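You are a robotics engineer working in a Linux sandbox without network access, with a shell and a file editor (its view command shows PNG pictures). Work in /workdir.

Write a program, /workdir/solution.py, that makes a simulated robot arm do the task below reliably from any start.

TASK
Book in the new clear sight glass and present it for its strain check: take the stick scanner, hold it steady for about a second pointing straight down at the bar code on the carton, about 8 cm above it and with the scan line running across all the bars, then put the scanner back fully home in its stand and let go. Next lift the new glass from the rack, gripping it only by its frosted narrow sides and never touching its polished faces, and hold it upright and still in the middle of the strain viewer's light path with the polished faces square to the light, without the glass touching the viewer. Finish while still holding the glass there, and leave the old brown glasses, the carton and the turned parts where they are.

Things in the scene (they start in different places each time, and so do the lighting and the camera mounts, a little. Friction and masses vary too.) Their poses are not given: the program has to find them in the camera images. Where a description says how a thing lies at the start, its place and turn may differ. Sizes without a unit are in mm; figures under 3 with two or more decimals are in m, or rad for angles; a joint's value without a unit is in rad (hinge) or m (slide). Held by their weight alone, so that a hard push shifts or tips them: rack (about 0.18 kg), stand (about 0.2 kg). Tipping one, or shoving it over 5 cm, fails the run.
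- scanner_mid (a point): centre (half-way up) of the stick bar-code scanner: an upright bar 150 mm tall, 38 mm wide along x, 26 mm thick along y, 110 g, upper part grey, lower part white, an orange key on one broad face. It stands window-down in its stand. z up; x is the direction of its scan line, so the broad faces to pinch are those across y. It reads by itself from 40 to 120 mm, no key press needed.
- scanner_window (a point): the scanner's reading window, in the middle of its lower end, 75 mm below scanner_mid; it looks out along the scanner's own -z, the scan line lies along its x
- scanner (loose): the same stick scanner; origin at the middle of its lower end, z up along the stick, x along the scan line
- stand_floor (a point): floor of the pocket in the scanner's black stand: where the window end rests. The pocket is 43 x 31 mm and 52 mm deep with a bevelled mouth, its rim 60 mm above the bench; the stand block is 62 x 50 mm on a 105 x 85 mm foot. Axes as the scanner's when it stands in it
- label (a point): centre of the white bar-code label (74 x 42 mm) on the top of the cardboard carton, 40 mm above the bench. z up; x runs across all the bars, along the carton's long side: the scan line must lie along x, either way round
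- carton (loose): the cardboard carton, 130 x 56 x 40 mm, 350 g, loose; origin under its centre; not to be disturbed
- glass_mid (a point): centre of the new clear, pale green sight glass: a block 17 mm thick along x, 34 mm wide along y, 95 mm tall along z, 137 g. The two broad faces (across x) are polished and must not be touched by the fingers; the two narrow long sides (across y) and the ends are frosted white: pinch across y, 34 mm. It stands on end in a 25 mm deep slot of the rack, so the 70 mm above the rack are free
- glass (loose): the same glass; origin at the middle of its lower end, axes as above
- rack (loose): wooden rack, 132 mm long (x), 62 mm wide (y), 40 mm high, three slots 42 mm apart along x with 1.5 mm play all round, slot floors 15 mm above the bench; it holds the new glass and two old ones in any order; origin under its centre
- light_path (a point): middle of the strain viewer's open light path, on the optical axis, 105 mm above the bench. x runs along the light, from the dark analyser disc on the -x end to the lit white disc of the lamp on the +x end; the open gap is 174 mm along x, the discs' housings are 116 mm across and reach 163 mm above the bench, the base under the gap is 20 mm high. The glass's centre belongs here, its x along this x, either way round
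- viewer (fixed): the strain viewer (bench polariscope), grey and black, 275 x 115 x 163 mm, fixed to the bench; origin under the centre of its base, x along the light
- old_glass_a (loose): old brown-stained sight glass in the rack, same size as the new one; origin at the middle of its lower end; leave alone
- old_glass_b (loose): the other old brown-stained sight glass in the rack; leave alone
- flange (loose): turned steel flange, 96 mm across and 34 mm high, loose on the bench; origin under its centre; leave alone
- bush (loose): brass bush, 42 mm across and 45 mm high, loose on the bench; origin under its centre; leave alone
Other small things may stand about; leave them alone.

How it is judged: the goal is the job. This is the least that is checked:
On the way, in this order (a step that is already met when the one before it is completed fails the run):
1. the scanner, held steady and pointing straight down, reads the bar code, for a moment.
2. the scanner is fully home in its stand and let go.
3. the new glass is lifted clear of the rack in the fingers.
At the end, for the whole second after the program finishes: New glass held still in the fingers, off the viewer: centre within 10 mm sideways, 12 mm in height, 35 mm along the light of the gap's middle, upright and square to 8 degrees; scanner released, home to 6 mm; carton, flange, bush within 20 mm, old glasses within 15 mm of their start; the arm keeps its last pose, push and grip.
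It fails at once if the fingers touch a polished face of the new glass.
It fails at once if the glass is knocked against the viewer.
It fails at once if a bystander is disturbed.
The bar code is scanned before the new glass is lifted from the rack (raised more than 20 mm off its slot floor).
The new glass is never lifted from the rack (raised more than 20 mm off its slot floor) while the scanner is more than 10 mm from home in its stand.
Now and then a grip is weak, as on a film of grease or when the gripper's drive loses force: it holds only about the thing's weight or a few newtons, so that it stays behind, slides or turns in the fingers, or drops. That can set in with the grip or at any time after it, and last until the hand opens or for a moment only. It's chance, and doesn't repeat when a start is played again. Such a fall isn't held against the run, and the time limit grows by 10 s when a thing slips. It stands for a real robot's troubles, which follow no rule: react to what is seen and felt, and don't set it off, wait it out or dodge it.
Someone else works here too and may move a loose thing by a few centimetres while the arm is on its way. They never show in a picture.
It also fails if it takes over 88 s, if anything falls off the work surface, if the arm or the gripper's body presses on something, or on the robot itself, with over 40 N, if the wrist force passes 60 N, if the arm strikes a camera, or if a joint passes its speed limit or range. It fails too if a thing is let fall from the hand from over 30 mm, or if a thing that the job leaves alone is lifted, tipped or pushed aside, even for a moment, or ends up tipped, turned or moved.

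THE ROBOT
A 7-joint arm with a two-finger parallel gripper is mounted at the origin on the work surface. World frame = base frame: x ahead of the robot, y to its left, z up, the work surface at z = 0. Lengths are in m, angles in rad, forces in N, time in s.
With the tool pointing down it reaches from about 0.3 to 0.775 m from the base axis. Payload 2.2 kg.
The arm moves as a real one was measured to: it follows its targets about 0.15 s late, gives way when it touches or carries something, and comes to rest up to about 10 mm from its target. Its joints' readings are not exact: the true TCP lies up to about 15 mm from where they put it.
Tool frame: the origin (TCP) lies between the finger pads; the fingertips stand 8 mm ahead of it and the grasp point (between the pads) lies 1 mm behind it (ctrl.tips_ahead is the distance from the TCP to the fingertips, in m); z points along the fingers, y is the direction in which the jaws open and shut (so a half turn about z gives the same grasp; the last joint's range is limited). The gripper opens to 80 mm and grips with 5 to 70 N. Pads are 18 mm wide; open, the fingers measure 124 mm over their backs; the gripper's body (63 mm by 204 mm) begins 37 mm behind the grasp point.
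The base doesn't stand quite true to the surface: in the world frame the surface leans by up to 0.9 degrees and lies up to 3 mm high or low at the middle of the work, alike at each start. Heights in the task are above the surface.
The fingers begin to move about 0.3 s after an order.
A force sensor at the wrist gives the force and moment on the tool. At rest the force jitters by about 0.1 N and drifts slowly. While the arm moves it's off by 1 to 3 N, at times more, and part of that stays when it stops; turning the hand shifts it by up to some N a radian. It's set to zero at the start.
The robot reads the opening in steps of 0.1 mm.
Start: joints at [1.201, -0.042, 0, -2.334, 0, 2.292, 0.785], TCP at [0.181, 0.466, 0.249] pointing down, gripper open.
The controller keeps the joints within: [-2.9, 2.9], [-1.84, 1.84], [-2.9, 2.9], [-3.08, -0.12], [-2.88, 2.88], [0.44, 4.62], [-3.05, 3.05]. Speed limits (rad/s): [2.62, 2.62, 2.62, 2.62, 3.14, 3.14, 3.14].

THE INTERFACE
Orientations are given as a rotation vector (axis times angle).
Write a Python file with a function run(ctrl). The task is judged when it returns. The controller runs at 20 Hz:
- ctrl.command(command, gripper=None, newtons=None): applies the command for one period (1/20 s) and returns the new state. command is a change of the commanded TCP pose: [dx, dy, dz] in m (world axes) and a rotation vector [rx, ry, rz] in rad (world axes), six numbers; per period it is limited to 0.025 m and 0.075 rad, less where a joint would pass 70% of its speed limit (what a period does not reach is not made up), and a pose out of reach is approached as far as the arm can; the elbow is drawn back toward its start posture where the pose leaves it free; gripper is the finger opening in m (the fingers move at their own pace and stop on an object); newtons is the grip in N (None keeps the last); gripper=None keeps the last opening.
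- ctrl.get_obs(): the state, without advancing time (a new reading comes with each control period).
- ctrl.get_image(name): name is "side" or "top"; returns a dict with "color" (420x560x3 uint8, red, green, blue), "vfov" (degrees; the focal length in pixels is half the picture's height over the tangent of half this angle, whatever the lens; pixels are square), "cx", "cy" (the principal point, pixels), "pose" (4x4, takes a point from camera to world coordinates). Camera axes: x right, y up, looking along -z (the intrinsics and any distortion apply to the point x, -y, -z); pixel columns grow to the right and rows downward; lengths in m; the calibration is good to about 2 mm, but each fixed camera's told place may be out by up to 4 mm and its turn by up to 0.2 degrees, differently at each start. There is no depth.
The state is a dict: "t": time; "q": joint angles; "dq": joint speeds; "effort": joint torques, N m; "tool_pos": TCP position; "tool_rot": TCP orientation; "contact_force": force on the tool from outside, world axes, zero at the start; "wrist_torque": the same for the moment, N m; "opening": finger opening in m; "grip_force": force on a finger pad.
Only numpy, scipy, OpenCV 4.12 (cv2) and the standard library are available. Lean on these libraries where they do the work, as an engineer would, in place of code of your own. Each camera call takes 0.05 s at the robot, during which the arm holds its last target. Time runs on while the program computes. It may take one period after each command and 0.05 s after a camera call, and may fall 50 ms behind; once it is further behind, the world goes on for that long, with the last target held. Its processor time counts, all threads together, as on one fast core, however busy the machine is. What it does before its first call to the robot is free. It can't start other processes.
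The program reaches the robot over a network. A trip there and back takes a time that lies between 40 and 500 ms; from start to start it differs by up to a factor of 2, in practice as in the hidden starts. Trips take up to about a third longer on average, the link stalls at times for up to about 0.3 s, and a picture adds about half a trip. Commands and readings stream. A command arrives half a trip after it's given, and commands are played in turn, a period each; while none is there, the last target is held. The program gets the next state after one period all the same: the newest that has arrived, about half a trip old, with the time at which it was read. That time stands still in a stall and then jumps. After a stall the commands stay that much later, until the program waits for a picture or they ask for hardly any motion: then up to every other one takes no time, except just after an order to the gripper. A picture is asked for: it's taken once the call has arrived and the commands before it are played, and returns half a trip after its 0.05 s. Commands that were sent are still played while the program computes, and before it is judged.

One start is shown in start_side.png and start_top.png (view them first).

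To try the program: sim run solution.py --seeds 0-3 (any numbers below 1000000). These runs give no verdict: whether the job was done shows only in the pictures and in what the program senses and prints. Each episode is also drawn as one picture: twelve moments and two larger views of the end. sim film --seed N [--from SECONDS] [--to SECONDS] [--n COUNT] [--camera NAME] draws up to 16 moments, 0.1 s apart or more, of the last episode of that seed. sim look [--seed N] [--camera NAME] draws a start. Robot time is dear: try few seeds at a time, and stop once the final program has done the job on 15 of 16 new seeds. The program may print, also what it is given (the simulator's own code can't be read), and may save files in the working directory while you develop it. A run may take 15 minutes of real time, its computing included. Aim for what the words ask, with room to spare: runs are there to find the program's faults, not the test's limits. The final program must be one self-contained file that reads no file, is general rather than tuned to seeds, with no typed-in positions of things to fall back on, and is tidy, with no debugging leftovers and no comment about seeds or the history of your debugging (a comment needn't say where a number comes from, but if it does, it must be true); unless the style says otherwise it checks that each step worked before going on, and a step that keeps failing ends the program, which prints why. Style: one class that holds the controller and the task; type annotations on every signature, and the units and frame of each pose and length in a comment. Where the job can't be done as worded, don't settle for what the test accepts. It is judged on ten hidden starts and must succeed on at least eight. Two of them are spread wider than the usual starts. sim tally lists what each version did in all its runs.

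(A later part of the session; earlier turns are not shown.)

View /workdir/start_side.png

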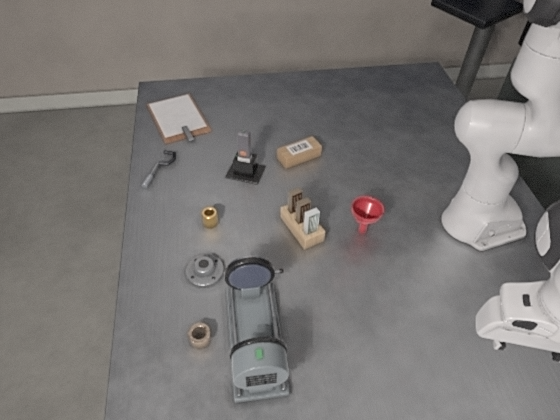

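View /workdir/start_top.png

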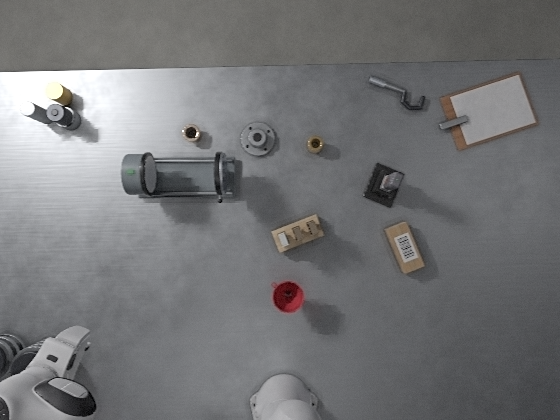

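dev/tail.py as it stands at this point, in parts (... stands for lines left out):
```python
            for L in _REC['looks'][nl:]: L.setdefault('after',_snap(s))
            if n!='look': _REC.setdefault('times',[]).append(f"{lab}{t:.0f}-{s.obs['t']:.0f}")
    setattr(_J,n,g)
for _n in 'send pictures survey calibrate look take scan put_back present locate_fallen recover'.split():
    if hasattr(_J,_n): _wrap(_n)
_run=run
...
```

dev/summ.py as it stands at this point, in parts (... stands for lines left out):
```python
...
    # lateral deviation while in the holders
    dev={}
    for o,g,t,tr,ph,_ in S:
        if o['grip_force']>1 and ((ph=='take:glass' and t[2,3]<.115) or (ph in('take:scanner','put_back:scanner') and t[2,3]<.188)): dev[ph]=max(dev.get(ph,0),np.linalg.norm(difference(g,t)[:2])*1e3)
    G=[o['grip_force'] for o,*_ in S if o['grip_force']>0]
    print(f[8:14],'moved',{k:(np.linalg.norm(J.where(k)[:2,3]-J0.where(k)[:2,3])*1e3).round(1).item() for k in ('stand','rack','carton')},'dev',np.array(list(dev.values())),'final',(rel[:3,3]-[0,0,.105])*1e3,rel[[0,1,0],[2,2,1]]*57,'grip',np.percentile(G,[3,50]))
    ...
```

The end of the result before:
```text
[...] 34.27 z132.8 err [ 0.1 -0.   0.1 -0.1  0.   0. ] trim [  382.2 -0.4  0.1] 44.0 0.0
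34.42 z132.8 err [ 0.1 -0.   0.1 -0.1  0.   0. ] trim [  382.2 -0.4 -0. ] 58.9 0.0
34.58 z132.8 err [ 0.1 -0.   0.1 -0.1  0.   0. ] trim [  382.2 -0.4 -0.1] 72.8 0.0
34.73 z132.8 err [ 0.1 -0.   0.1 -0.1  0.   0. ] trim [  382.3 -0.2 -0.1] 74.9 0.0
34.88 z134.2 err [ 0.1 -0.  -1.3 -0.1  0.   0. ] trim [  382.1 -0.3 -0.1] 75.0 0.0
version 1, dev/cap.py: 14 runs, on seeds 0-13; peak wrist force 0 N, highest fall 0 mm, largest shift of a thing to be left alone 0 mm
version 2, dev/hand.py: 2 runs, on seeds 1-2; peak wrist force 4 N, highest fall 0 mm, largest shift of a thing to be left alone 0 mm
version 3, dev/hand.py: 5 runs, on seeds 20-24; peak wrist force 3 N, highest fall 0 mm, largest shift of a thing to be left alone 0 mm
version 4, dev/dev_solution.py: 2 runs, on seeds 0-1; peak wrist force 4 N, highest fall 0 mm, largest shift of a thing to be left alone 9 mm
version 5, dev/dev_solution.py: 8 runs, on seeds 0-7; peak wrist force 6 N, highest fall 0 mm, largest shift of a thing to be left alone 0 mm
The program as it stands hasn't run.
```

```bash
cd /workdir; export OMP_NUM_THREADS=1; cp solution.py dev/v5.py; python3 - <<'E'
s=open('solution.py').read()
def rep(a,b):
    global s
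    assert s.count(a)==1,a
    s=s.replace(a,b)
rep("Cue = tuple[int, int]  # picture channel, and +1 / -1 if it is higher / lower inside an outline than outside",
    "Cue = tuple[int, int]  # picture channel, and whether it is higher (1), lower (-1) or either (0) inside an outline")
rep('''# How the arm yields and sticks''','''def rehearse(joints: Array, goal: Array, posture: Array) -> tuple[Array, bool]:
    """Joint angles (rad) after a straight move to a TCP pose, and whether it stays within reach and range."""
    frames = arm_frames(joints)
    start, path, possible = frames[7], difference(goal, frames[7]), True
    for share in np.minimum(np.arange(1, 12) / 8, 1):
        to_tool = jacobian(frames)
        to_joints = to_tool.T @ np.linalg.inv(to_tool @ to_tool.T + 1e-4 * np.eye(6))
        joints = joints + to_joints @ difference(displaced(start, path * share), frames[7])
        joints += .12 * (np.eye(7) - to_joints @ to_tool) @ (posture - joints)
        frames = arm_frames(joints)
        possible &= bool(((joints > JOINT_RANGE[:, 0] + .12) & (joints < JOINT_RANGE[:, 1] - .12)).all())
    return joints, possible and np.linalg.norm(difference(goal, frames[7])) < .01


# How the arm yields and sticks''')
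rep('''HALF_TURN = pose(''','''JOINT_RANGE = np.array([(-2.9, 2.9), (-1.84, 1.84), (-2.9, 2.9), (-3.08, -.35), (-2.88, 2.88), (.44, 4.62),
                        (-3.05, 3.05)])  # rad; the elbow is kept short of full stretch
HALF_TURN = pose(''')
rep('''LIGHT, DARK, WARM, COOL, GREEN = (BRIGHTNESS, 1), (BRIGHTNESS, -1), (WARMTH, 1), (WARMTH, -1), (GREENNESS, 1)''',
'''LIGHT, DARK, EITHER = (BRIGHTNESS, 1), (BRIGHTNESS, -1), (BRIGHTNESS, 0)
WARM, COOL, GREEN = (WARMTH, 1), (WARMTH, -1), (GREENNESS, 1)''')
rep(".061), DARK, span=(0, .0611)),",".061), EITHER),")
rep('''               solid(box((.019, .012''','''               solid(box((.275, .115, .020), x=.013)),
               solid(box((.019, .012''')
rep('''LIGHT, shade="white", span=(-.08, 1))],''','''LIGHT, shade="white", span=(-.08, 1)),
             solid(drum((0, 0, -.26), (0, 0, 1), .042, .15))],''')
rep('''HAND = ("hand", "left finger", "right finger")
''','''HAND = ("hand", "left finger", "right finger")
OPEN = .075  # m between the pads
# What must stay clear of obstacles (m, tool frame): the open fingers, and the box round the gripper's body.
FINGER_POINTS = np.array([(x, side * (OPEN / 2 + y), z) for x in (-.009, .009) for side in (-1, 1)
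                          for y, z in ((0, .008), (.013, .008), (.022, -.02))])
BODY_POINTS = np.array([(x, y, z) for x in np.linspace(-.0315, .0315, 5) for y in np.linspace(-.102, .102, 15)
                        for z in (-.038, -.065, -.095, -.13)])
''')
rep('''    step = (inside - outside)[..., np.arange(len(across)), edges["channel"]] * edges["sign"]
''','''    step = (inside - outside)[..., np.arange(len(across)), edges["channel"]]
    step = np.where(edges["sign"] == 0, np.abs(step), step * edges["sign"])
''')
rep('''for each shift (px); 0 if it is hidden."""
    if len(edges["sign"]) < 8:
        return np.zeros(len(shifts))
    return contrast(view, edges, shifts[:, None])[1].mean(1)''','''for each shift (px); less if little of it shows."""
    if not len(edges["sign"]):
        return np.zeros(len(shifts))
    return contrast(view, edges, shifts[:, None])[1].sum(1) / max(len(edges["sign"]), FEW_SAMPLES)''')
rep('''as a share of the brightness
''','''as a share of the brightness
FEW_SAMPLES = 30  # an outline with fewer visible samples says little
''')
a=s.index("GRIP_SPREAD =")
s=s[:a]+'''GRIP_SPREAD = np.array([.0015, .0002, .002, .2 * DEG, 1 * DEG, .3 * DEG])  # a thing between the pads, tool frame
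SLIP_SPREAD = np.array([.003, .0002, .005, .2 * DEG, 4 * DEG, .3 * DEG])  # the same after it has slipped
FALL_SPREAD = np.repeat([.005, 5 * DEG], 3)  # a fallen thing, own frame
WORK_MIDDLE = .5  # m along world x, about which the bench leans
SLOT_PITCH = .042  # m along the rack's x

# size: m along the thing's own axes; grip: m below its top; spins: rad about its z of the allowed pinches
# (0 is across y); floor, rim: its holder's, m above the bench; carry: world z (m) that it is carried above;
# bright: m along its z to the middle of its white part; weight: N.
THINGS = {
    "scanner": dict(holder="stand", size=(.038, .026, .150), grip=.025, spins=np.array([0, 180, 90, -90]) * DEG,
                    floor=.008, rim=.060, carry=.135, bright=.030, weight=1.1),
    "glass": dict(holder="rack", size=(.017, .034, .095), grip=.023, spins=np.array([0, 180]) * DEG,
                  floor=.015, rim=.040, carry=.190, bright=.0475, weight=1.35),
}
LOOSE = ("stand", "rack", "carton")
SCAN_POSE = pose((0, 0, .040 + .080))  # the scanner in the carton's frame: 80 mm above the label
CHECK_POSE = pose((0, 0, LIGHT_AXIS - .0475))  # the glass in the viewer's frame: its centre on the light axis
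CLEAR_HEIGHT = .180  # m, world z above everything on the bench
HOVER = .055  # m above a grip, where the hand is lined up
GRIP_FORCE, TOP_FORCE = 40.0, 70.0  # N
FAST, SLOW, CREEP = .30, .06, .03  # m/s, mean speeds
TURN_RATE = .85  # rad/s, mean
SEEN = .42  # least agreement of an outline that counts as found
TRIES = 4


class GripLost(Exception):
    """The thing in hand is not, or no longer, held well enough to go on."""


class SightGlassJob:
    """Holds the controller, the estimate of the scene and the steps of the task."""

    def __init__(self, ctrl: Any) -> None:
        self.ctrl = ctrl
        self.obs: Record = ctrl.get_obs()
        self.state = np.zeros(ENDS[-1])
        self.covariance = np.diag(np.concatenate(list(SPREAD.values())) ** 2)
        self.slot = 0  # the new glass's slot: -1, 0 or 1 along the rack's x
        self.mounts: dict[str, tuple[str, Array]] = {}  # thing -> (parent, its pose in the parent's frame)
        self.first_top: Record = {}  # the top view of the start
        self.parked = pose(self.obs["tool_pos"], self.obs["tool_rot"])  # TCP pose that is out of the cameras' way
        self.posture = self.obs["q"].copy()  # start joint angles (rad)
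        self.sent = self.parked.copy()  # commanded TCP pose, as the robot reads it
        self.goal = self.parked.copy()  # wanted true TCP pose
        self.trim = np.zeros(7)  # integral action, as joint torques (N m)
        self.held: str | None = None
        self.width = 0.0  # m across the held thing
        self.force = GRIP_FORCE  # N ordered from the fingers
        self.shifted = False  # the held thing was seen to slip
        self.scanned = False

    def note(self, text: str) -> None:
        """Print an event with its time."""
        print(f"{self.obs['t']:.1f} s: {text}")

    # ------------------------------------------------------------ the estimate

    def camera(self, view: Record, state: Array) -> Array:
        """World pose of a view's camera."""
        return displaced(view["pose"], state[PART[view["name"]]])

    def bench(self, state: Array) -> Array:
        """World pose of the bench's surface."""
        height, roll, pitch = state[PART["bench"]]
        return pose((WORK_MIDDLE, 0, height), (roll, pitch, 0)) @ pose((-WORK_MIDDLE, 0, 0))

    def scene(self, state: Array, obs: Record) -> Scene:
        """Every modelled body with its world pose."""
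        bench = self.bench(state)
        scene = {name: (name, bench @ planar(state[PART[name]])) for name in (*LOOSE, "viewer")}
        for slot in {-1, 0, 1} - {self.slot}:
            scene[f"old {slot}"] = "old", scene["rack"][1] @ pose((SLOT_PITCH * slot, 0, THINGS["glass"]["floor"]))
        links = arm_frames(obs["q"] + state[PART["joints"]])
        hand = links[7] @ pose(*state[PART["play"]].reshape(2, 3))
        jaw = pose((0, obs["opening"] / 2, 0))
        scene.update({"hand": ("hand", hand), "cap": ("cap", hand @ np.linalg.inv(links[7]) @ links[5]),
                      "left finger": ("finger", hand @ jaw), "right finger": ("finger", hand @ HALF_TURN @ jaw)})
        for name, (parent, mount) in self.mounts.items():
            error = pose(*state[PART[name]].reshape(2, 3))
            base = np.eye(4) if parent == "world" else scene[parent][1]
            scene[name] = name, base @ (error @ mount if parent == "hand" else mount @ error)
        return scene

    def where(self, name: str) -> Array:
        """World pose of a body now."""
        return self.scene(self.state, self.obs)[name][1]

    def with_contents(self, name: str) -> list[str]:
        """A body and what stands in it."""
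        return [name] + [thing for thing, (parent, _) in self.mounts.items() if parent == name]

    def seat(self, thing: str) -> Array:
        """Pose of a thing that is home, in its holder's frame."""
        return pose((SLOT_PITCH * self.slot if thing == "glass" else 0, 0, THINGS[thing]["floor"]))

    def restart(self, name: str, value: Array | float, spread: Sequence[float]) -> None:
        """Forget what is known of a part of the state and give it a new value and spread (m, rad)."""
        part = PART[name]
        self.state[part] = value
        self.covariance[part, :] = self.covariance[:, part] = 0
        self.covariance[part, part] = np.diag(np.square(spread))

    def mount(self, thing: str, parent: str, frame: Array, spread: Sequence[float]) -> None:
        """From now on a thing moves with a parent, at a pose in the parent's frame."""
        self.mounts[thing] = parent, frame
        self.restart(thing, 0, spread)

    def mount_home(self, thing: str) -> None:
        """From now on a thing is taken to stand in its holder."""
        self.mount(thing, THINGS[thing]["holder"], self.seat(thing), SPREAD[thing])

'''+s[s.index("    def edges(self"):s.index("    def search(self")]+'''    def search(self, view: Record, name: str, guesses: Sequence[Array], radius: float,
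               alone: bool = False) -> tuple[float, Array]:
        """Best agreement and x, y, yaw (m, rad, on the bench) of a thing within a radius (m) of some guesses."""
        best = -np.inf, guesses[0]
        moves = np.pad(grid(radius, .003), ((0, 0), (0, 1)))
        camera, state, wanted = self.camera(view, self.state), self.state.copy(), self.with_contents(name)
        for guess in guesses:
            state[PART[name]] = guess
            scene = self.scene(state, view["obs"])
            edges = outline(view, camera, {body: scene[body] for body in wanted} if alone else scene, wanted)
            middle = np.r_[guess[:2], .04]
            scores = agreement(view, edges, project(view, camera, middle + moves) - project(view, camera, middle))
            if scores.max() > best[0]:
                best = float(scores.max()), guess + moves[scores.argmax()]
        return best

    def find(self, top: Record, name: str, guesses: Sequence[Array], radius: float) -> Array:
        """Find a thing afresh within a radius (m) of guesses of x, y, yaw; returns its world x, y (m)."""
        score, place = self.search(top, name, guesses, radius, alone=True)
        if score < SEEN:
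            raise RuntimeError(f"the {name} cannot be found")
        self.restart(name, place, SPREAD[name])
        return place[:2]

    def survey(self) -> None:
        """Find everything on the bench while the arm is out of the way."""
        top, side = self.pictures()
        self.first_top = top
        grey, warmth, green = cv2.split(top["channels"])
        self.mount_home("scanner")

        switch = self.candidates(top, blurred(green, 1.5) - blurred(green, 8), SWITCH[2], 1, [])[0]
        self.find(top, "viewer", [np.r_[switch - SWITCH[0] * np.array([np.cos(yaw), np.sin(yaw)]), yaw]
                                  for yaw in np.arange(0, 360, 3) * DEG], .009)
        taken = list(apply(self.where("viewer"), np.array([(x, 0, 0) for x in np.linspace(-.08, .12, 5)]))[:, :2])

        wood = np.clip((warmth - np.median(warmth)) / (grey + 10), 0, .25) * (green > -.1 * grey)
        wood = blurred(cv2.morphologyEx(wood, cv2.MORPH_CLOSE, np.ones((19, 19), np.uint8)), 14)
        black = blurred(np.log(grey + 10), 25) - blurred(np.log(grey + 10), 9)
        for name, score, count in (("carton", wood, 4), ("rack", wood, 3), ("stand", black, 4)):
            guesses = [np.r_[place, yaw] for place in self.candidates(top, score, .03, count, taken)
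                       for yaw in np.arange(0, 180, 7.5) * DEG]
            taken.append(self.find(top, name, guesses, .036))

        glass = THINGS["glass"]
        tops = np.array([(SLOT_PITCH * slot, 0, glass["floor"] + glass["size"][2]) for slot in (-1, 0, 1)])
        colours = read(top, project(top, self.camera(top, self.state), apply(self.where("rack"), tops)))
        self.slot = int(np.argmax(colours[:, BRIGHTNESS] - colours[:, WARMTH])) - 1
        self.mount_home("glass")
        everything = [*LOOSE, *THINGS, "viewer"]
        self.refine([(top, everything, 0), (side, everything, 5)], rounds=4)

    def calibrate(self) -> None:
        """Show the hand broadside to the cameras, over the rack, for a first measure of the joints' offsets."""
        showing = raised(self.where("rack"), CLEAR_HEIGHT + .03) @ DOWN
        self.move(self.either_way(showing, showing, self.obs["q"])[0], FAST, opening=OPEN)
        for _ in range(TRIES):
            self.rest(.4)
            top, side = self.pictures()
            self.refine([(top, ["cap"], 14), (side, HAND, 12)], rounds=3)
            if self.fit_of(top, ["cap"]) > SEEN and self.fit_of(side, HAND) > SEEN / 2:
                return
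        raise RuntimeError("the hand cannot be found in the pictures")

    def follow(self, view: Record, name: str) -> bool:
        """Look for a loose thing round its last place, in case it was moved; False if it seems to be gone."""
        if len(self.edges(view, [name])["sign"]) < FEW_SAMPLES:
            return True
        last = self.state[PART[name]].copy()
        staying = self.search(view, name, [last], .003)[0]
        score, place = self.search(view, name, [last + (0, 0, turn * DEG) for turn in range(-30, 31, 6)], .06)
        if score > max(staying + .08, SEEN):
            self.note(f"the {name} has moved")
            self.restart(name, place, SPREAD[name])
        else:
            self.covariance[PART[name], PART[name]] += np.diag(np.square([.001, .001, .5 * DEG]))
        return score > SEEN

    def follow_held(self, side: Record, thing: str) -> None:
        """Look for the held thing in the fingers, in case it has slid or turned about the pinch."""
        camera, scene = self.camera(side, self.state), self.scene(self.state, side["obs"])
        hand, expected = scene["hand"][1], scene[thing][1]
        slides = np.array([(across, down) for across in np.arange(-2, 3) * .003 for down in np.arange(-4, 15) * .0025])
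        moves = slides @ np.array([np.cross(hand[:3, 1], (0, 0, -1)), (0, 0, -1)])
        best = max(self.fit_of(side, [thing]) + .1, SEEN), expected
        for turn in np.arange(-30, 31, 3) * DEG:
            turned = hand @ pose(rotvec=(0, turn, 0)) @ np.linalg.inv(hand) @ expected
            shifts = project(side, camera, turned[:3, 3] + moves) - project(side, camera, turned[:3, 3])
            scores = agreement(side, outline(side, camera, {**scene, thing: (thing, turned)}, [thing]), shifts)
            scores -= .3 * abs(turn) + 10 * np.abs(slides[:, 0])  # sliding straight down is the likeliest
            if scores.max() > best[0]:
                best = scores.max(), pose(moves[scores.argmax()]) @ turned
        if best[1] is expected:
            self.covariance[PART[thing], PART[thing]] += np.diag(np.square([.0003, 0, .001, 0, .3 * DEG, 0]))
        else:
            self.note(f"the {thing} has shifted in the fingers")
            self.mount(thing, "hand", np.linalg.inv(hand) @ best[1], SLIP_SPREAD)
            self.shifted = True

    def look(self, name: str) -> bool:
        """Measure the hand, what it holds and one thing on the bench; False if that thing seems to be gone."""
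        top, side = self.pictures()
        self.check_grip()
        self.restart("play", 0, SPREAD["play"])
        found = name not in LOOSE or self.follow(side, name)
        sightings = [(top, ["cap"], 2), (side, ["cap"], 1), (side, HAND, 1)]
        if found:
            sightings.append((side, self.with_contents(name), 0))
        if self.held:
            self.follow_held(side, self.held)
            sightings.append((side, [self.held], 0))
        self.refine(sightings, rounds=3)
        return found

    def is_home(self, thing: str) -> bool:
        """Whether a thing that was let go is seen to stand fully down in its holder."""
        self.mount_home(thing)
        side = self.pictures()[1]
        holder = THINGS[thing]["holder"]
        if not self.follow(side, holder):
            return False
        self.refine([(side, [holder, thing], 0)])
        return self.fit_of(side, [thing]) > SEEN + .05

    def hunt(self, views: Sequence[Record], thing: str, guesses: Sequence[Array], radius: float) -> tuple[float, Array]:
        """Best agreement and world pose of a fallen thing, shifted from guessed poses by up to a radius (m)."""
        scene, best = self.scene(self.state, self.obs), (-np.inf, guesses[0])
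        reach = round(radius / .0022)  # px
        shifts, flat = grid(reach, 1.0), grid(radius, .0025)
        for guess in guesses:
            middle = apply(guess, np.array([0, 0, THINGS[thing]["bright"]]))
            lowest = apply(np.linalg.inv(self.bench(self.state)) @ guess, box(THINGS[thing]["size"]))[:, 2].min()
            moves = np.vstack([np.c_[flat, np.full(len(flat), z - lowest)] for z in np.arange(0, .045, .004)])
            scores = -1.5 * (moves[:, 2] + lowest)  # lying on the bench is the likeliest
            for view in views:
                camera = self.camera(view, self.state)
                fits = agreement(view, outline(view, camera, {**scene, thing: (thing, guess)}, [thing]), shifts)
                index = project(view, camera, middle + moves) - project(view, camera, middle) + reach
                scores += map_coordinates(fits.reshape(2 * reach + 1, -1), index.T[::-1], order=1) / len(views)
            if scores.max() > best[0]:
                best = float(scores.max()), pose(moves[scores.argmax()]) @ guess
        return best

    def find_fallen(self, thing: str, lost_at: Array) -> None:
        """With the arm parked, find a thing that fell from a world position (m): standing, lying or leaning."""
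        views = top, side = self.pictures()
        del self.mounts[thing]
        for name in LOOSE:
            self.follow(top, name)
        self.refine([(view, LOOSE, 0) for view in views])

        change = np.log(top["channels"][..., BRIGHTNESS] + 10) - np.log(self.first_top["channels"][..., BRIGHTNESS] + 10)
        pixels = np.dstack(np.indices(change.shape)[::-1])
        distance = np.linalg.norm(pixels - project(top, self.camera(top, self.state), lost_at * (1, 1, 0)), axis=2)
        change = blurred(np.abs(change - np.median(change)), 4) / (1 + (distance / 80) ** 2)
        white = pose((0, 0, -THINGS[thing]["bright"]))
        lying = [pose(rotvec=(0, pitch * DEG, 0)) @ planar((0, 0, spin * DEG))
                 for pitch in (70, 90, 110) for spin in (0, 90)]
        attitudes = [planar((0, 0, yaw * DEG)) @ rest @ white for rest in (np.eye(4), *lying)
                     for yaw in range(0, 360 if thing == "scanner" and rest[2, 2] < 1 else 180, 12)]
        best = -np.inf, np.eye(4)
        for place in self.candidates(top, change, .03, 3, []):
            found = self.hunt(views, thing, [pose((*place, .04)) @ attitude for attitude in attitudes], .04)
            centre = found[1] @ np.linalg.inv(white)
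            level = np.cross((0, 0, 1), centre[:3, 2]) if centre[2, 2] < .9 else np.zeros(3)
            nearby = [displaced(centre, np.r_[0, 0, 0, level * pitch * DEG + (0, 0, yaw * DEG)]) @ white
                      for pitch in range(-15, 16, 5) for yaw in range(-8, 9, 4)]
            best = max(best, self.hunt(views, thing, nearby, .02), key=lambda entry: entry[0])
            if best[0] > .6:
                break
        if best[0] < SEEN - .1:
            raise RuntimeError(f"the {thing} fell and cannot be found")
        frame = best[1]
        centre = frame @ np.linalg.inv(white)
        if thing == "glass" and frame[2, 2] < .9 and frame[:2, 2] @ (centre[:2, 3] - lost_at[:2]) < 0:
            frame = centre @ DOWN @ white  # its ends look alike, and it topples top first
        self.mount(thing, "world", frame, FALL_SPREAD)
        self.refine([(top, [thing], 1), (side, [thing], 1)], rounds=4)

    # ------------------------------------------------------------ planning

    def strain(self, joints: Array, goal: Array) -> tuple[Array, float]:
        """Joint angles (rad) at a TCP pose, and a penalty that is 0 if it is in reach with room all round."""
        joints, possible = rehearse(joints, goal, self.posture)
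        links = arm_frames(joints)
        wrist = apply(goal, np.array([(0, 0, -z) for z in (.16, .21, .26, .30)]))
        points = np.vstack([apply(goal, BODY_POINTS), wrist, np.linspace(links[5][:3, 3], links[3][:3, 3], 5),
                            apply(goal, FINGER_POINTS)])
        radii = np.repeat([0, .05, .075, -.006], [len(BODY_POINTS), 4, 5, len(FINGER_POINTS)])
        room = (apply(np.linalg.inv(self.bench(self.state)), points)[:, 2] - radii).min()
        for name, (model, frame) in self.scene(self.state, self.obs).items():
            if name not in (*HAND, "cap") and (name not in THINGS or self.mounts[name][0] == "stand" != self.target):
                local = apply(np.linalg.inv(frame), points)
                for planes in (part["planes"] for part in MODELS[model]):
                    room = min(room, ((local @ planes[:, :3].T + planes[:, 3]).max(1) - radii).min())
        return joints, 1000 * max(0.0, .008 - room) + (0 if possible else 100)

    def either_way(self, goal: Array, pivot: Array, joints: Array) -> tuple[Array, Array, float, float]:
        """The better of a TCP pose and its half turn about the z of a pivot (world pose), from joint angles.

        Returns that pose, its joint angles (rad), its penalty and the joints' travel (rad).
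        """
        options = []
        for option in (goal, pivot @ HALF_TURN @ np.linalg.inv(pivot) @ goal):
            after, penalty = self.strain(joints, option)
            options.append((option, after, penalty, float(np.linalg.norm(after - joints))))
        return min(options, key=lambda entry: entry[2] + entry[3])

    def choose_pinch(self, thing: str) -> Array:
        """TCP pose in a thing's frame for gripping it: the least tilted one that also suits where it must go."""
        facts, frame = THINGS[thing], self.where(thing)
        stops = [self.where("viewer") @ CHECK_POSE]
        if thing == "scanner":
            stops = [self.where("carton") @ SCAN_POSE, self.where("stand") @ self.seat(thing)][self.scanned:]
        underside = apply(frame, box(facts["size"]))[:, 2].min()
        options = []
        for slant in (0, 10, 20, 35, 45, 55, 70, 90):
            for spin, tilt in product(facts["spins"][:2 if frame[2, 2] > .9 else 4], {slant * DEG, -slant * DEG}):
                grasp = frame @ pose((0, 0, facts["size"][2] - facts["grip"]), (0, 0, spin)) @ DOWN
                grasp = grasp @ pose(rotvec=(0, tilt, 0))
                if grasp[2, 2] > -.55 or abs(grasp[2, 1]) > .4:
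                    continue
                grasp = raised(grasp, max(0.0, underside + .003 - apply(grasp, FINGER_POINTS)[:, 2].min()))
                pinch = np.linalg.inv(frame) @ grasp
                joints, penalty = self.strain(self.obs["q"], grasp)
                travel = np.linalg.norm(joints - self.obs["q"]) + .5 * abs(joints[6])
                for stop in stops:
                    _, joints, extra, leg = self.either_way(stop @ pinch, stop, joints)
                    penalty, travel = penalty + extra, travel + .5 * leg
                options.append((penalty + travel + slant / 20, penalty, pinch))
            if any(penalty == 0 for _, penalty, _ in options):
                break
        _, penalty, pinch = min(options, key=lambda entry: entry[0], default=(0, np.inf, None))
        if penalty > 22:
            raise RuntimeError(f"there is no safe way to grip the {thing} where it is")
        return pinch

    def carrying(self, target: Array) -> Array:
        """TCP pose that brings the held thing to a world pose, either way round."""
        goal = target @ np.linalg.inv(self.where(self.held)) @ self.where("hand")
        return self.either_way(goal, target, self.obs["q"])[0]

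    # ------------------------------------------------------------ moving

    def tcp(self) -> Array:
        """True world pose of the TCP, from the latest joint readings."""
        return arm_frames(self.obs["q"] + self.state[PART["joints"]])[7]

    def grip_is_weak(self) -> bool:
        """Whether the pads press clearly less than ordered."""
        return self.obs["grip_force"] < .7 * GRIP_FORCE

    def check_grip(self) -> None:
        """Raise GripLost if the jaws no longer stand at the held thing's width."""
        if self.held and self.obs["opening"] < self.width - .004:
            raise GripLost(f"the {self.held} has slipped out of the fingers")

    def send(self, change: Array, opening: float | None = None) -> None:
        """Change the commanded TCP pose (m, rad, world axes) for one period; squeeze harder if the grip gives."""
        change = change / max(1, np.linalg.norm(change[:3]) / .025, np.linalg.norm(change[3:]) / .075)
        self.sent = displaced(self.sent, change)
        if opening is not None:
            self.force = GRIP_FORCE
        elif self.held and self.force < TOP_FORCE and (self.shifted or self.grip_is_weak()):
            self.note("the grip is giving: squeezing harder")
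            opening, self.force = 0.0, TOP_FORCE
        self.obs = self.ctrl.command(change, opening, None if opening is None else self.force)
        self.check_grip()

'''+s[s.index("    def step(self"):s.index("    def move(self")]+'''    def move(self, goal: Array, speed: float, opening: float | None = None, limit: float = 15.0,
             abort: Callable[[], bool] | None = None) -> bool:
        """Go straight to a TCP pose at a mean speed (m/s); False if a force limit (N) or `abort` stopped it."""
        start, path = self.goal, difference(goal, self.goal)
        length, angle = np.linalg.norm(path[:3]), np.linalg.norm(path[3:])
        duration = max(length / speed, angle / TURN_RATE, np.sqrt(length / .2), .1)
        sideways = np.zeros((6, 6))
        if speed <= SLOW and angle < 3 * DEG and length > .003:
            sideways = np.eye(6)
            sideways[:3, :3] -= np.outer(path[:3], path[:3]) / length ** 2
        force = self.obs["contact_force"]
        for share in np.r_[np.linspace(0, 1, int(duration / PERIOD) + 2)[1:], np.ones(4 if length > .003 else 0)]:
            self.goal = displaced(start, path * share ** 2 * (3 - 2 * share))
            self.step(path * 6 * share * (1 - share) / duration, sideways, opening)
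            opening = None
            if np.linalg.norm(self.obs["contact_force"] - force) > limit or (abort and abort()):
                self.goal = self.tcp()
                for _ in range(6):
                    self.step(np.zeros(6), np.zeros((6, 6)))
                return False
        return True

    def above(self, goal: Array, height: float) -> Array:
        """A TCP pose, raised if need be so that the hand and its load are above a world z (m)."""
        points = np.vstack([FINGER_POINTS, BODY_POINTS])
        if self.held:
            inside = np.linalg.inv(self.where("hand")) @ self.where(self.held)
            points = np.vstack([points, apply(inside, box(THINGS[self.held]["size"]))])
        return raised(goal, max(0.0, height - apply(goal, points)[:, 2].min()))

    def travel(self, goal: Array) -> None:
        """Go to a TCP pose: up, across above everything in the way, and down."""
        height = THINGS[self.held]["carry"] if self.held else CLEAR_HEIGHT
        path = difference(goal, self.goal)
        legs = [(goal, FAST / 2)]
        if np.linalg.norm(path[:2]) > .015 or np.linalg.norm(path[3:]) > 25 * DEG:
            legs[:0] = [(self.above(self.goal, height), FAST / 2), (self.above(goal, height), FAST)]
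        for leg, speed in legs:
            if np.linalg.norm(difference(leg, self.goal)) > .004 and not self.move(leg, speed):
                raise RuntimeError("the arm has run into something")

    def settle(self, tolerance: float = .0008, seconds: float = 2.0) -> None:
        """Trim the command until the TCP rests within a tolerance (m; twice that in height) or the time is up."""
        calm = 0
        for count in range(round(seconds / PERIOD)):
            self.step(np.zeros(6), np.eye(6) * (count >= 2))
            error = difference(self.goal, self.tcp()) * (1, 1, .5, .1, .1, .1)
            calm = calm + 1 if max(np.linalg.norm(error[:3]), np.linalg.norm(error[3:])) < tolerance else 0
            if calm >= 3:
                break

    def is_at(self, goal: Array, tolerance: float) -> bool:
        """Whether the TCP is within a tolerance (m) and 3 degrees of a pose."""
        miss = difference(goal, self.tcp())
        return bool(np.linalg.norm(miss[:3]) < tolerance and np.linalg.norm(miss[3:]) < 3 * DEG)

    def jaws(self, opening: float) -> None:
        """Order an opening (m) and wait for the fingers to come to rest."""
        self.send(np.zeros(6), opening)
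        ordered = self.obs["t"]
        readings = []
        for _ in range(round(3 / PERIOD)):
            self.rest(PERIOD)
            readings.append((self.obs["t"], self.obs["opening"]))
            earlier = [gap for time, gap in readings if ordered + .5 < time <= self.obs["t"] - .15]
            if earlier and abs(earlier[-1] - self.obs["opening"]) < .0003:
                break

    def release(self) -> None:
        """Open the hand and draw it up, clear of what it held."""
        self.held = None
        self.jaws(OPEN)
        if self.obs["opening"] < OPEN - .01:
            self.jaws(OPEN)
        self.move(raised(self.goal, HOVER), 2 * SLOW)

    # ------------------------------------------------------------ the task

    def approach(self, name: str, aim: Callable[[], Array]) -> None:
        """Go to a TCP pose that depends on a thing, until a fresh look at the thing agrees."""
        for _ in range(TRIES):
            self.travel(aim())
            self.settle(.003, 1.0)
            if self.look(name) and self.is_at(aim(), .008):
                return
        raise RuntimeError(f"the hand cannot be lined up with the {name}")

    def grip(self, thing: str) -> None:
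        """Close the fingers on a thing where it stands or lies."""
        site = thing if self.mounts[thing][0] == "world" else THINGS[thing]["holder"]
        pinch, planned = self.choose_pinch(thing), self.where(thing)
        self.approach(site, lambda: raised(self.where(thing) @ pinch, HOVER))
        if np.linalg.norm(difference(self.where(thing), planned)[:3]) > .01:
            pinch = self.choose_pinch(thing)
            self.approach(site, lambda: raised(self.where(thing) @ pinch, HOVER))
        if self.move(self.where(thing) @ pinch, SLOW, limit=6):
            self.settle(.002, .8)
        if not (self.look(site) and self.is_at(self.where(thing) @ pinch, .006)):
            raise GripLost(f"the fingers did not get round the {thing}")
        self.move(self.where(thing) @ pinch, SLOW)
        self.settle()
        self.jaws(0.0)

        inside = np.linalg.inv(self.where("hand")) @ self.where(thing)
        axis = int(np.abs(inside[1, :3]).argmax())
        if abs(self.obs["opening"] - THINGS[thing]["size"][axis]) > .004 or self.grip_is_weak():
            raise GripLost(f"the grip on the {thing} is not firm")
        square = Rotation.align_vectors([(0, np.sign(inside[1, axis]), 0)], [inside[:3, axis]])[0]
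        inside = pose(rotvec=square.as_rotvec()) @ inside  # the pads square and centre it
        inside[1, 3] = 0
        self.mount(thing, "hand", inside, GRIP_SPREAD)
        self.held, self.width, self.shifted = thing, THINGS[thing]["size"][axis], False

    def take(self, thing: str) -> None:
        """Grip a thing and lift it clear; if the grip gives while it is still in its holder, set it down again."""
        facts, at_home = THINGS[thing], self.mounts[thing][0] != "world"
        self.grip(thing)
        start, depth = self.goal, facts["rim"] - facts["floor"]

        def rise() -> float:
            return float(self.where(thing)[2, 3] - (self.where(facts["holder"]) @ self.seat(thing))[2, 3])

        if at_home:
            firm = self.move(raised(start, depth + .006), CREEP,
                             abort=lambda: self.grip_is_weak() and self.goal[2, 3] - start[2, 3] < depth - .012)
            if firm:
                self.rest(.1)
                self.look(facts["holder"])
            if not firm or (self.shifted and rise() < depth - .002):
                self.move(raised(self.goal, -rise()), CREEP, limit=3)
                raise GripLost(f"the grip on the {thing} is giving")
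        else:
            self.move(raised(start, .03), SLOW)
        if thing == "glass" or not at_home:
            self.move(self.above(self.goal, facts["carry"]), FAST / 2)
            self.rest(.2)
            self.look(facts["holder"])

    def scan(self) -> None:
        """Hold the scanner still over the label, and check afterwards that it was in place."""
        def aim() -> Array:
            return self.carrying(self.where("carton") @ SCAN_POSE)

        for _ in range(TRIES):
            self.approach("carton", aim)
            self.move(aim(), SLOW)
            self.settle(.0015)
            self.rest(1.2)
            if self.look("carton") and self.is_at(aim(), .005):
                self.scanned = True
                return
        raise RuntimeError("the scanner cannot be held over the label")

    def put_home(self) -> None:
        """Lower the scanner to the floor of its stand, let go, and check that it stands there."""
        depth = THINGS["scanner"]["rim"] - THINGS["scanner"]["floor"]

        def aim(height: float) -> Array:
            return self.carrying(self.where("stand") @ self.seat("scanner") @ pose((0, 0, height)))

        for _ in range(TRIES):
            self.approach("stand", lambda: aim(depth + .025))
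            self.move(aim(depth + .006), CREEP, limit=4)
            self.settle()
            self.move(aim(-.002), CREEP * 1.2, limit=4)
            self.rest(.2)
            if self.look("stand") and self.is_at(aim(0), .006):
                break
            self.note("the scanner did not go home")
            self.move(self.above(self.goal, THINGS["scanner"]["rim"] + .025), SLOW)
        else:
            raise RuntimeError("the scanner does not go into its stand")
        self.release()

    def present(self) -> None:
        """Lower the glass into the light path, and check that it stays there."""
        def aim(height: float) -> Array:
            return self.carrying(self.where("viewer") @ CHECK_POSE @ pose((0, 0, height)))

        self.approach("viewer", lambda: aim(.05))
        for _ in range(TRIES):
            if self.shifted:
                self.inspect(aim(.06))
                self.travel(aim(.05))
            if not self.move(aim(0), SLOW, limit=4):
                raise RuntimeError("something is in the way in the viewer")
            self.settle()
            self.rest(.6)
            self.look("viewer")
            if self.is_at(aim(0), .005) and not self.shifted:
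                return
        raise RuntimeError("the glass does not stay still in the light path")

    def inspect(self, goal: Array) -> None:
        """At a TCP pose, turn the glass aslant to the side camera: face on, a tilt and a slide look alike."""
        self.travel(goal)
        sight = goal[:3, 3] - self.camera(self.pictures()[1], self.state)[:3, 3]
        options = [displaced(goal, np.r_[0, 0, 0, 0, 0, turn * DEG]) for turn in (-35, 35)]
        self.move(max(options, key=lambda option: abs(option[:3, 1] @ sight)), FAST)
        self.settle(.003, 1.0)
        self.look("viewer")
        self.move(goal, FAST)
        self.shifted = False

    def book_in(self) -> None:
        """Scan the bar code, if that is still to do, and put the scanner home."""
        if self.scanned and self.mounts["scanner"][0] == "stand":
            return
        self.take("scanner")
        if not self.scanned:
            self.scan()
        self.put_home()
        if not self.is_home("scanner"):
            raise GripLost("the scanner is not seen in its stand")

    def check_glass(self) -> None:
        """Take the new glass and hold it in the viewer."""
        self.take("glass")
        self.present()

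    def recover(self, thing: str) -> None:
        """After a failed grip: open the hand and find out where the thing is."""
        lost_at = self.tcp()[:3, 3]
        untouched = self.mounts[thing][0] == "world" and self.obs["opening"] > .015
        self.release()
        if untouched or self.is_home(thing):
            return
        self.travel(self.parked)
        self.rest(.3)
        if not self.is_home(thing):
            self.find_fallen(thing, lost_at)

    def persist(self, thing: str, work: Callable[[], None]) -> None:
        """Do a piece of work on a thing, starting it again whenever the grip fails."""
        self.target = THINGS[thing]["holder"]
        for _ in range(TRIES):
            try:
                return work()
            except GripLost as reason:
                self.note(str(reason))
                self.recover(thing)
        raise RuntimeError(f"the grip on the {thing} keeps failing")

    def perform(self) -> None:
        """The whole job; raises RuntimeError with the reason when a step keeps failing."""
        self.survey()
        self.calibrate()
        self.persist("scanner", self.book_in)
        self.persist("glass", self.check_glass)


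'''+s[s.index("def run(ctrl"):]
rep("from typing import","from itertools import product\nfrom typing import")
rep("from scipy.spatial import ConvexHull","from scipy.ndimage import map_coordinates\nfrom scipy.spatial import ConvexHull")
rep('''if name not in (*HAND, "cap") and (name not in THINGS or self.mounts[name][0] == "stand" != self.target):''','''if name not in (*HAND, "cap", self.target):''')
rep('''self.target = THINGS[thing]["holder"]''','''self.target = thing''')
rep('''        self.held: str | None = None
''','''        self.target = "scanner"  # the thing being worked on
        self.held: str | None = None
''')
open('solution.py','w').write(s)
t=open('dev/tail.py').read()
t=t.replace("take scan put_back present locate_fallen recover","take scan put_home present find_fallen recover is_home inspect")
open('dev/tail.py','w').write(t)
E
sed -i 's/put_back:scanner/put_home:/' dev/summ.py
cat > dev/plan.py <<'E'
from off import *
np.set_printoptions(precision=1,suppress=True,linewidth=220)
for f,c in starts():
    J=SightGlassJob(c); J.survey(); V=J.pictures(); out=[]
    for th in ('scanner','glass'):
        J.target=th; t=time.time(); p=J.choose_pinch(th); t=time.time()-t; q,pen=J.strain(J.obs['q'],J.where(th)@p)
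        out.append(f"{th} tilt {np.degrees(np.arccos(-p[2,2].clip(-1,1))):.0f} pen {pen:.1f} q7 {q[6]/DEG:.0f} {t:.2f}s fit {J.fit_of(V[1],[th]):.2f}")
    print(f[5:],out)
E
python3 dev/plan.py
cat > dev/replay.py <<'E'
from show import *
for f in sys.argv[1:]:
    R=pickle.load(open(f,'rb')); o=[]
    for L in R['looks']:
        if not L['phase'].startswith('look'): continue
        J=load(L,'before'); nm=L['phase'][5:]; J.width=0
        if J.held: continue
        v=make_view('side',L['side'],J.obs); ok=J.look(nm); o.append(f"{nm[:2]}{int(ok)} {J.fit_of(v,J.with_contents(nm)[-1:]):.2f}")
    print(f,o)
E
python3 dev/replay.py data/run*.pkl
```

```text
cap0.pkl ['scanner tilt 0 pen 0.0 q7 -4 0.08s fit 0.89', 'glass tilt 0 pen 0.0 q7 -54 0.05s fit 0.71']
cap1.pkl ['scanner tilt 0 pen 0.0 q7 -14 0.08s fit 0.81', 'glass tilt 0 pen 0.0 q7 -44 0.05s fit 0.44']
cap10.pkl ['scanner tilt 0 pen 0.0 q7 19 0.05s fit 0.90', 'glass tilt 0 pen 0.0 q7 83 0.03s fit 0.64']
cap11.pkl ['scanner tilt 0 pen 0.0 q7 -152 0.05s fit 0.73', 'glass tilt 0 pen 0.0 q7 -32 0.03s fit 0.64']
cap12.pkl ['scanner tilt 0 pen 0.0 q7 34 0.05s fit 0.78', 'glass tilt 0 pen 0.0 q7 -58 0.03s fit 0.66']
cap13.pkl ['scanner tilt 0 pen 0.0 q7 -20 0.07s fit 0.60', 'glass tilt 0 pen 0.0 q7 -25 0.05s fit 0.57']
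cap2.pkl ['scanner tilt 0 pen 0.0 q7 37 0.07s fit 0.82', 'glass tilt 0 pen 0.0 q7 -41 0.04s fit 0.69']
cap3.pkl ['scanner tilt 0 pen 0.0 q7 13 0.06s fit 0.86', 'glass tilt 0 pen 0.0 q7 106 0.04s fit 0.67']
cap4.pkl ['scanner tilt 0 pen 0.0 q7 -9 0.06s fit 0.91', 'glass tilt 0 pen 0.0 q7 101 0.04s fit 0.70']
cap5.pkl ['scanner tilt 0 pen 0.0 q7 24 0.04s fit 0.80', 'glass tilt 0 pen 0.0 q7 -56 0.03s fit 0.69']
cap6.pkl ['scanner tilt 0 pen 0.0 q7 -10 0.05s fit 0.69', 'glass tilt 0 pen 0.0 q7 -65 0.03s fit 0.75']
cap7.pkl ['scanner tilt 0 pen 0.0 q7 14 0.04s fit 0.88', 'glass tilt 0 pen 0.0 q7 84 0.03s fit 0.65']
cap8.pkl ['scanner tilt 0 pen 0.0 q7 -3 0.05s fit 0.76', 'glass tilt 0 pen 0.0 q7 107 0.03s fit 0.64']
cap9.pkl ['scanner tilt 0 pen 0.0 q7 4 0.04s fit 0.85', 'glass tilt 0 pen 0.0 q7 87 0.03s fit 0.65']
hand0.pkl ['scanner tilt 0 pen 0.0 q7 37 0.05s fit 0.82', 'glass tilt 0 pen 0.0 q7 -41 0.03s fit 0.70']
hand440410.pkl ['scanner tilt 0 pen 0.0 q7 12 0.04s fit 0.67', 'glass tilt 0 pen 0.0 q7 104 0.03s fit 0.69']
hand457112.pkl ['scanner tilt 0 pen 0.0 q7 -19 0.09s fit 0.86', 'glass tilt 0 pen 0.0 q7 -40 0.05s fit 0.64']
hand457298.pkl ['scanner tilt 0 pen 0.0 q7 49 0.07s fit 0.84', 'glass tilt 0 pen 0.0 q7 111 0.04s fit 0.54']
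hand466311.pkl ['scanner tilt 0 pen 0.0 q7 -1 0.04s fit 0.89', 'glass tilt 0 pen 0.0 q7 -39 0.03s fit 0.68']
hand466509.pkl ['scanner tilt 0 pen 0.0 q7 3 0.09s fit 0.71', 'glass tilt 0 pen 0.0 q7 88 0.05s fit 0.65']
run432804.pkl ['scanner tilt 0 pen 0.0 q7 13 0.07s fit 0.87', 'glass tilt 0 pen 0.0 q7 84 0.04s fit 0.65']
run435282.pkl ['scanner tilt 0 pen 0.0 q7 -14 0.04s fit 0.81', 'glass tilt 0 pen 0.0 q7 -44 0.03s fit 0.46']
run435869.pkl ['scanner tilt 0 pen 0.0 q7 13 0.05s fit 0.88', 'glass tilt 0 pen 0.0 q7 106 0.03s fit 0.68']
run444313.pkl ['scanner tilt 0 pen 0.0 q7 24 0.07s fit 0.79', 'glass tilt 0 pen 0.0 q7 -56 0.04s fit 0.69']
run444916.pkl ['scanner tilt 0 pen 0.0 q7 37 0.07s fit 0.82', 'glass tilt 0 pen 0.0 q7 -41 0.04s fit 0.70']
run450619.pkl ['scanner tilt 0 pen 0.0 q7 -4 0.05s fit 0.89', 'glass tilt 0 pen 0.0 q7 -54 0.03s fit 0.72']
run458158.pkl ['scanner tilt 0 pen 0.0 q7 -9 0.04s fit 0.91', 'glass tilt 0 pen 0.0 q7 101 0.02s fit 0.70']
run472347.pkl ['scanner tilt 0 pen 0.0 q7 -10 0.04s fit 0.69', 'glass tilt 0 pen 0.0 q7 -65 0.03s fit 0.70']
data/run432804.pkl ['st1 0.87', 'st1 0.86', 'st1 0.88', 'ra1 0.67', 'ra1 0.56']
data/run435282.pkl ['st1 0.86', 'st1 0.90', 'st1 0.86', 'ra1 0.43', 'ra1 0.34']
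data/run435869.pkl ['st1 0.90', 'st1 0.91', 'st1 0.89', 'ra1 0.70', 'ra1 0.64']
data/run444313.pkl ['st1 0.80', 'st1 0.76', 'st1 0.82', 'ra1 0.70', 'ra1 0.62']
data/run444916.pkl ['st1 0.82', 'st1 0.84', 'st1 0.81', 'ra1 0.72', 'ra1 0.63']
data/run450619.pkl ['st1 0.90', 'st1 0.91', 'st1 0.88', 'ra1 0.73', 'ra1 0.71']
data/run458158.pkl ['st1 0.91', 'st1 0.91', 'st1 0.90', 'ra1 0.71', 'ra1 0.63']
data/run472347.pkl ['st1 0.74', 'st1 0.76', 'st1 0.75', 'ra1 0.65', 'ra1 0.57']
```

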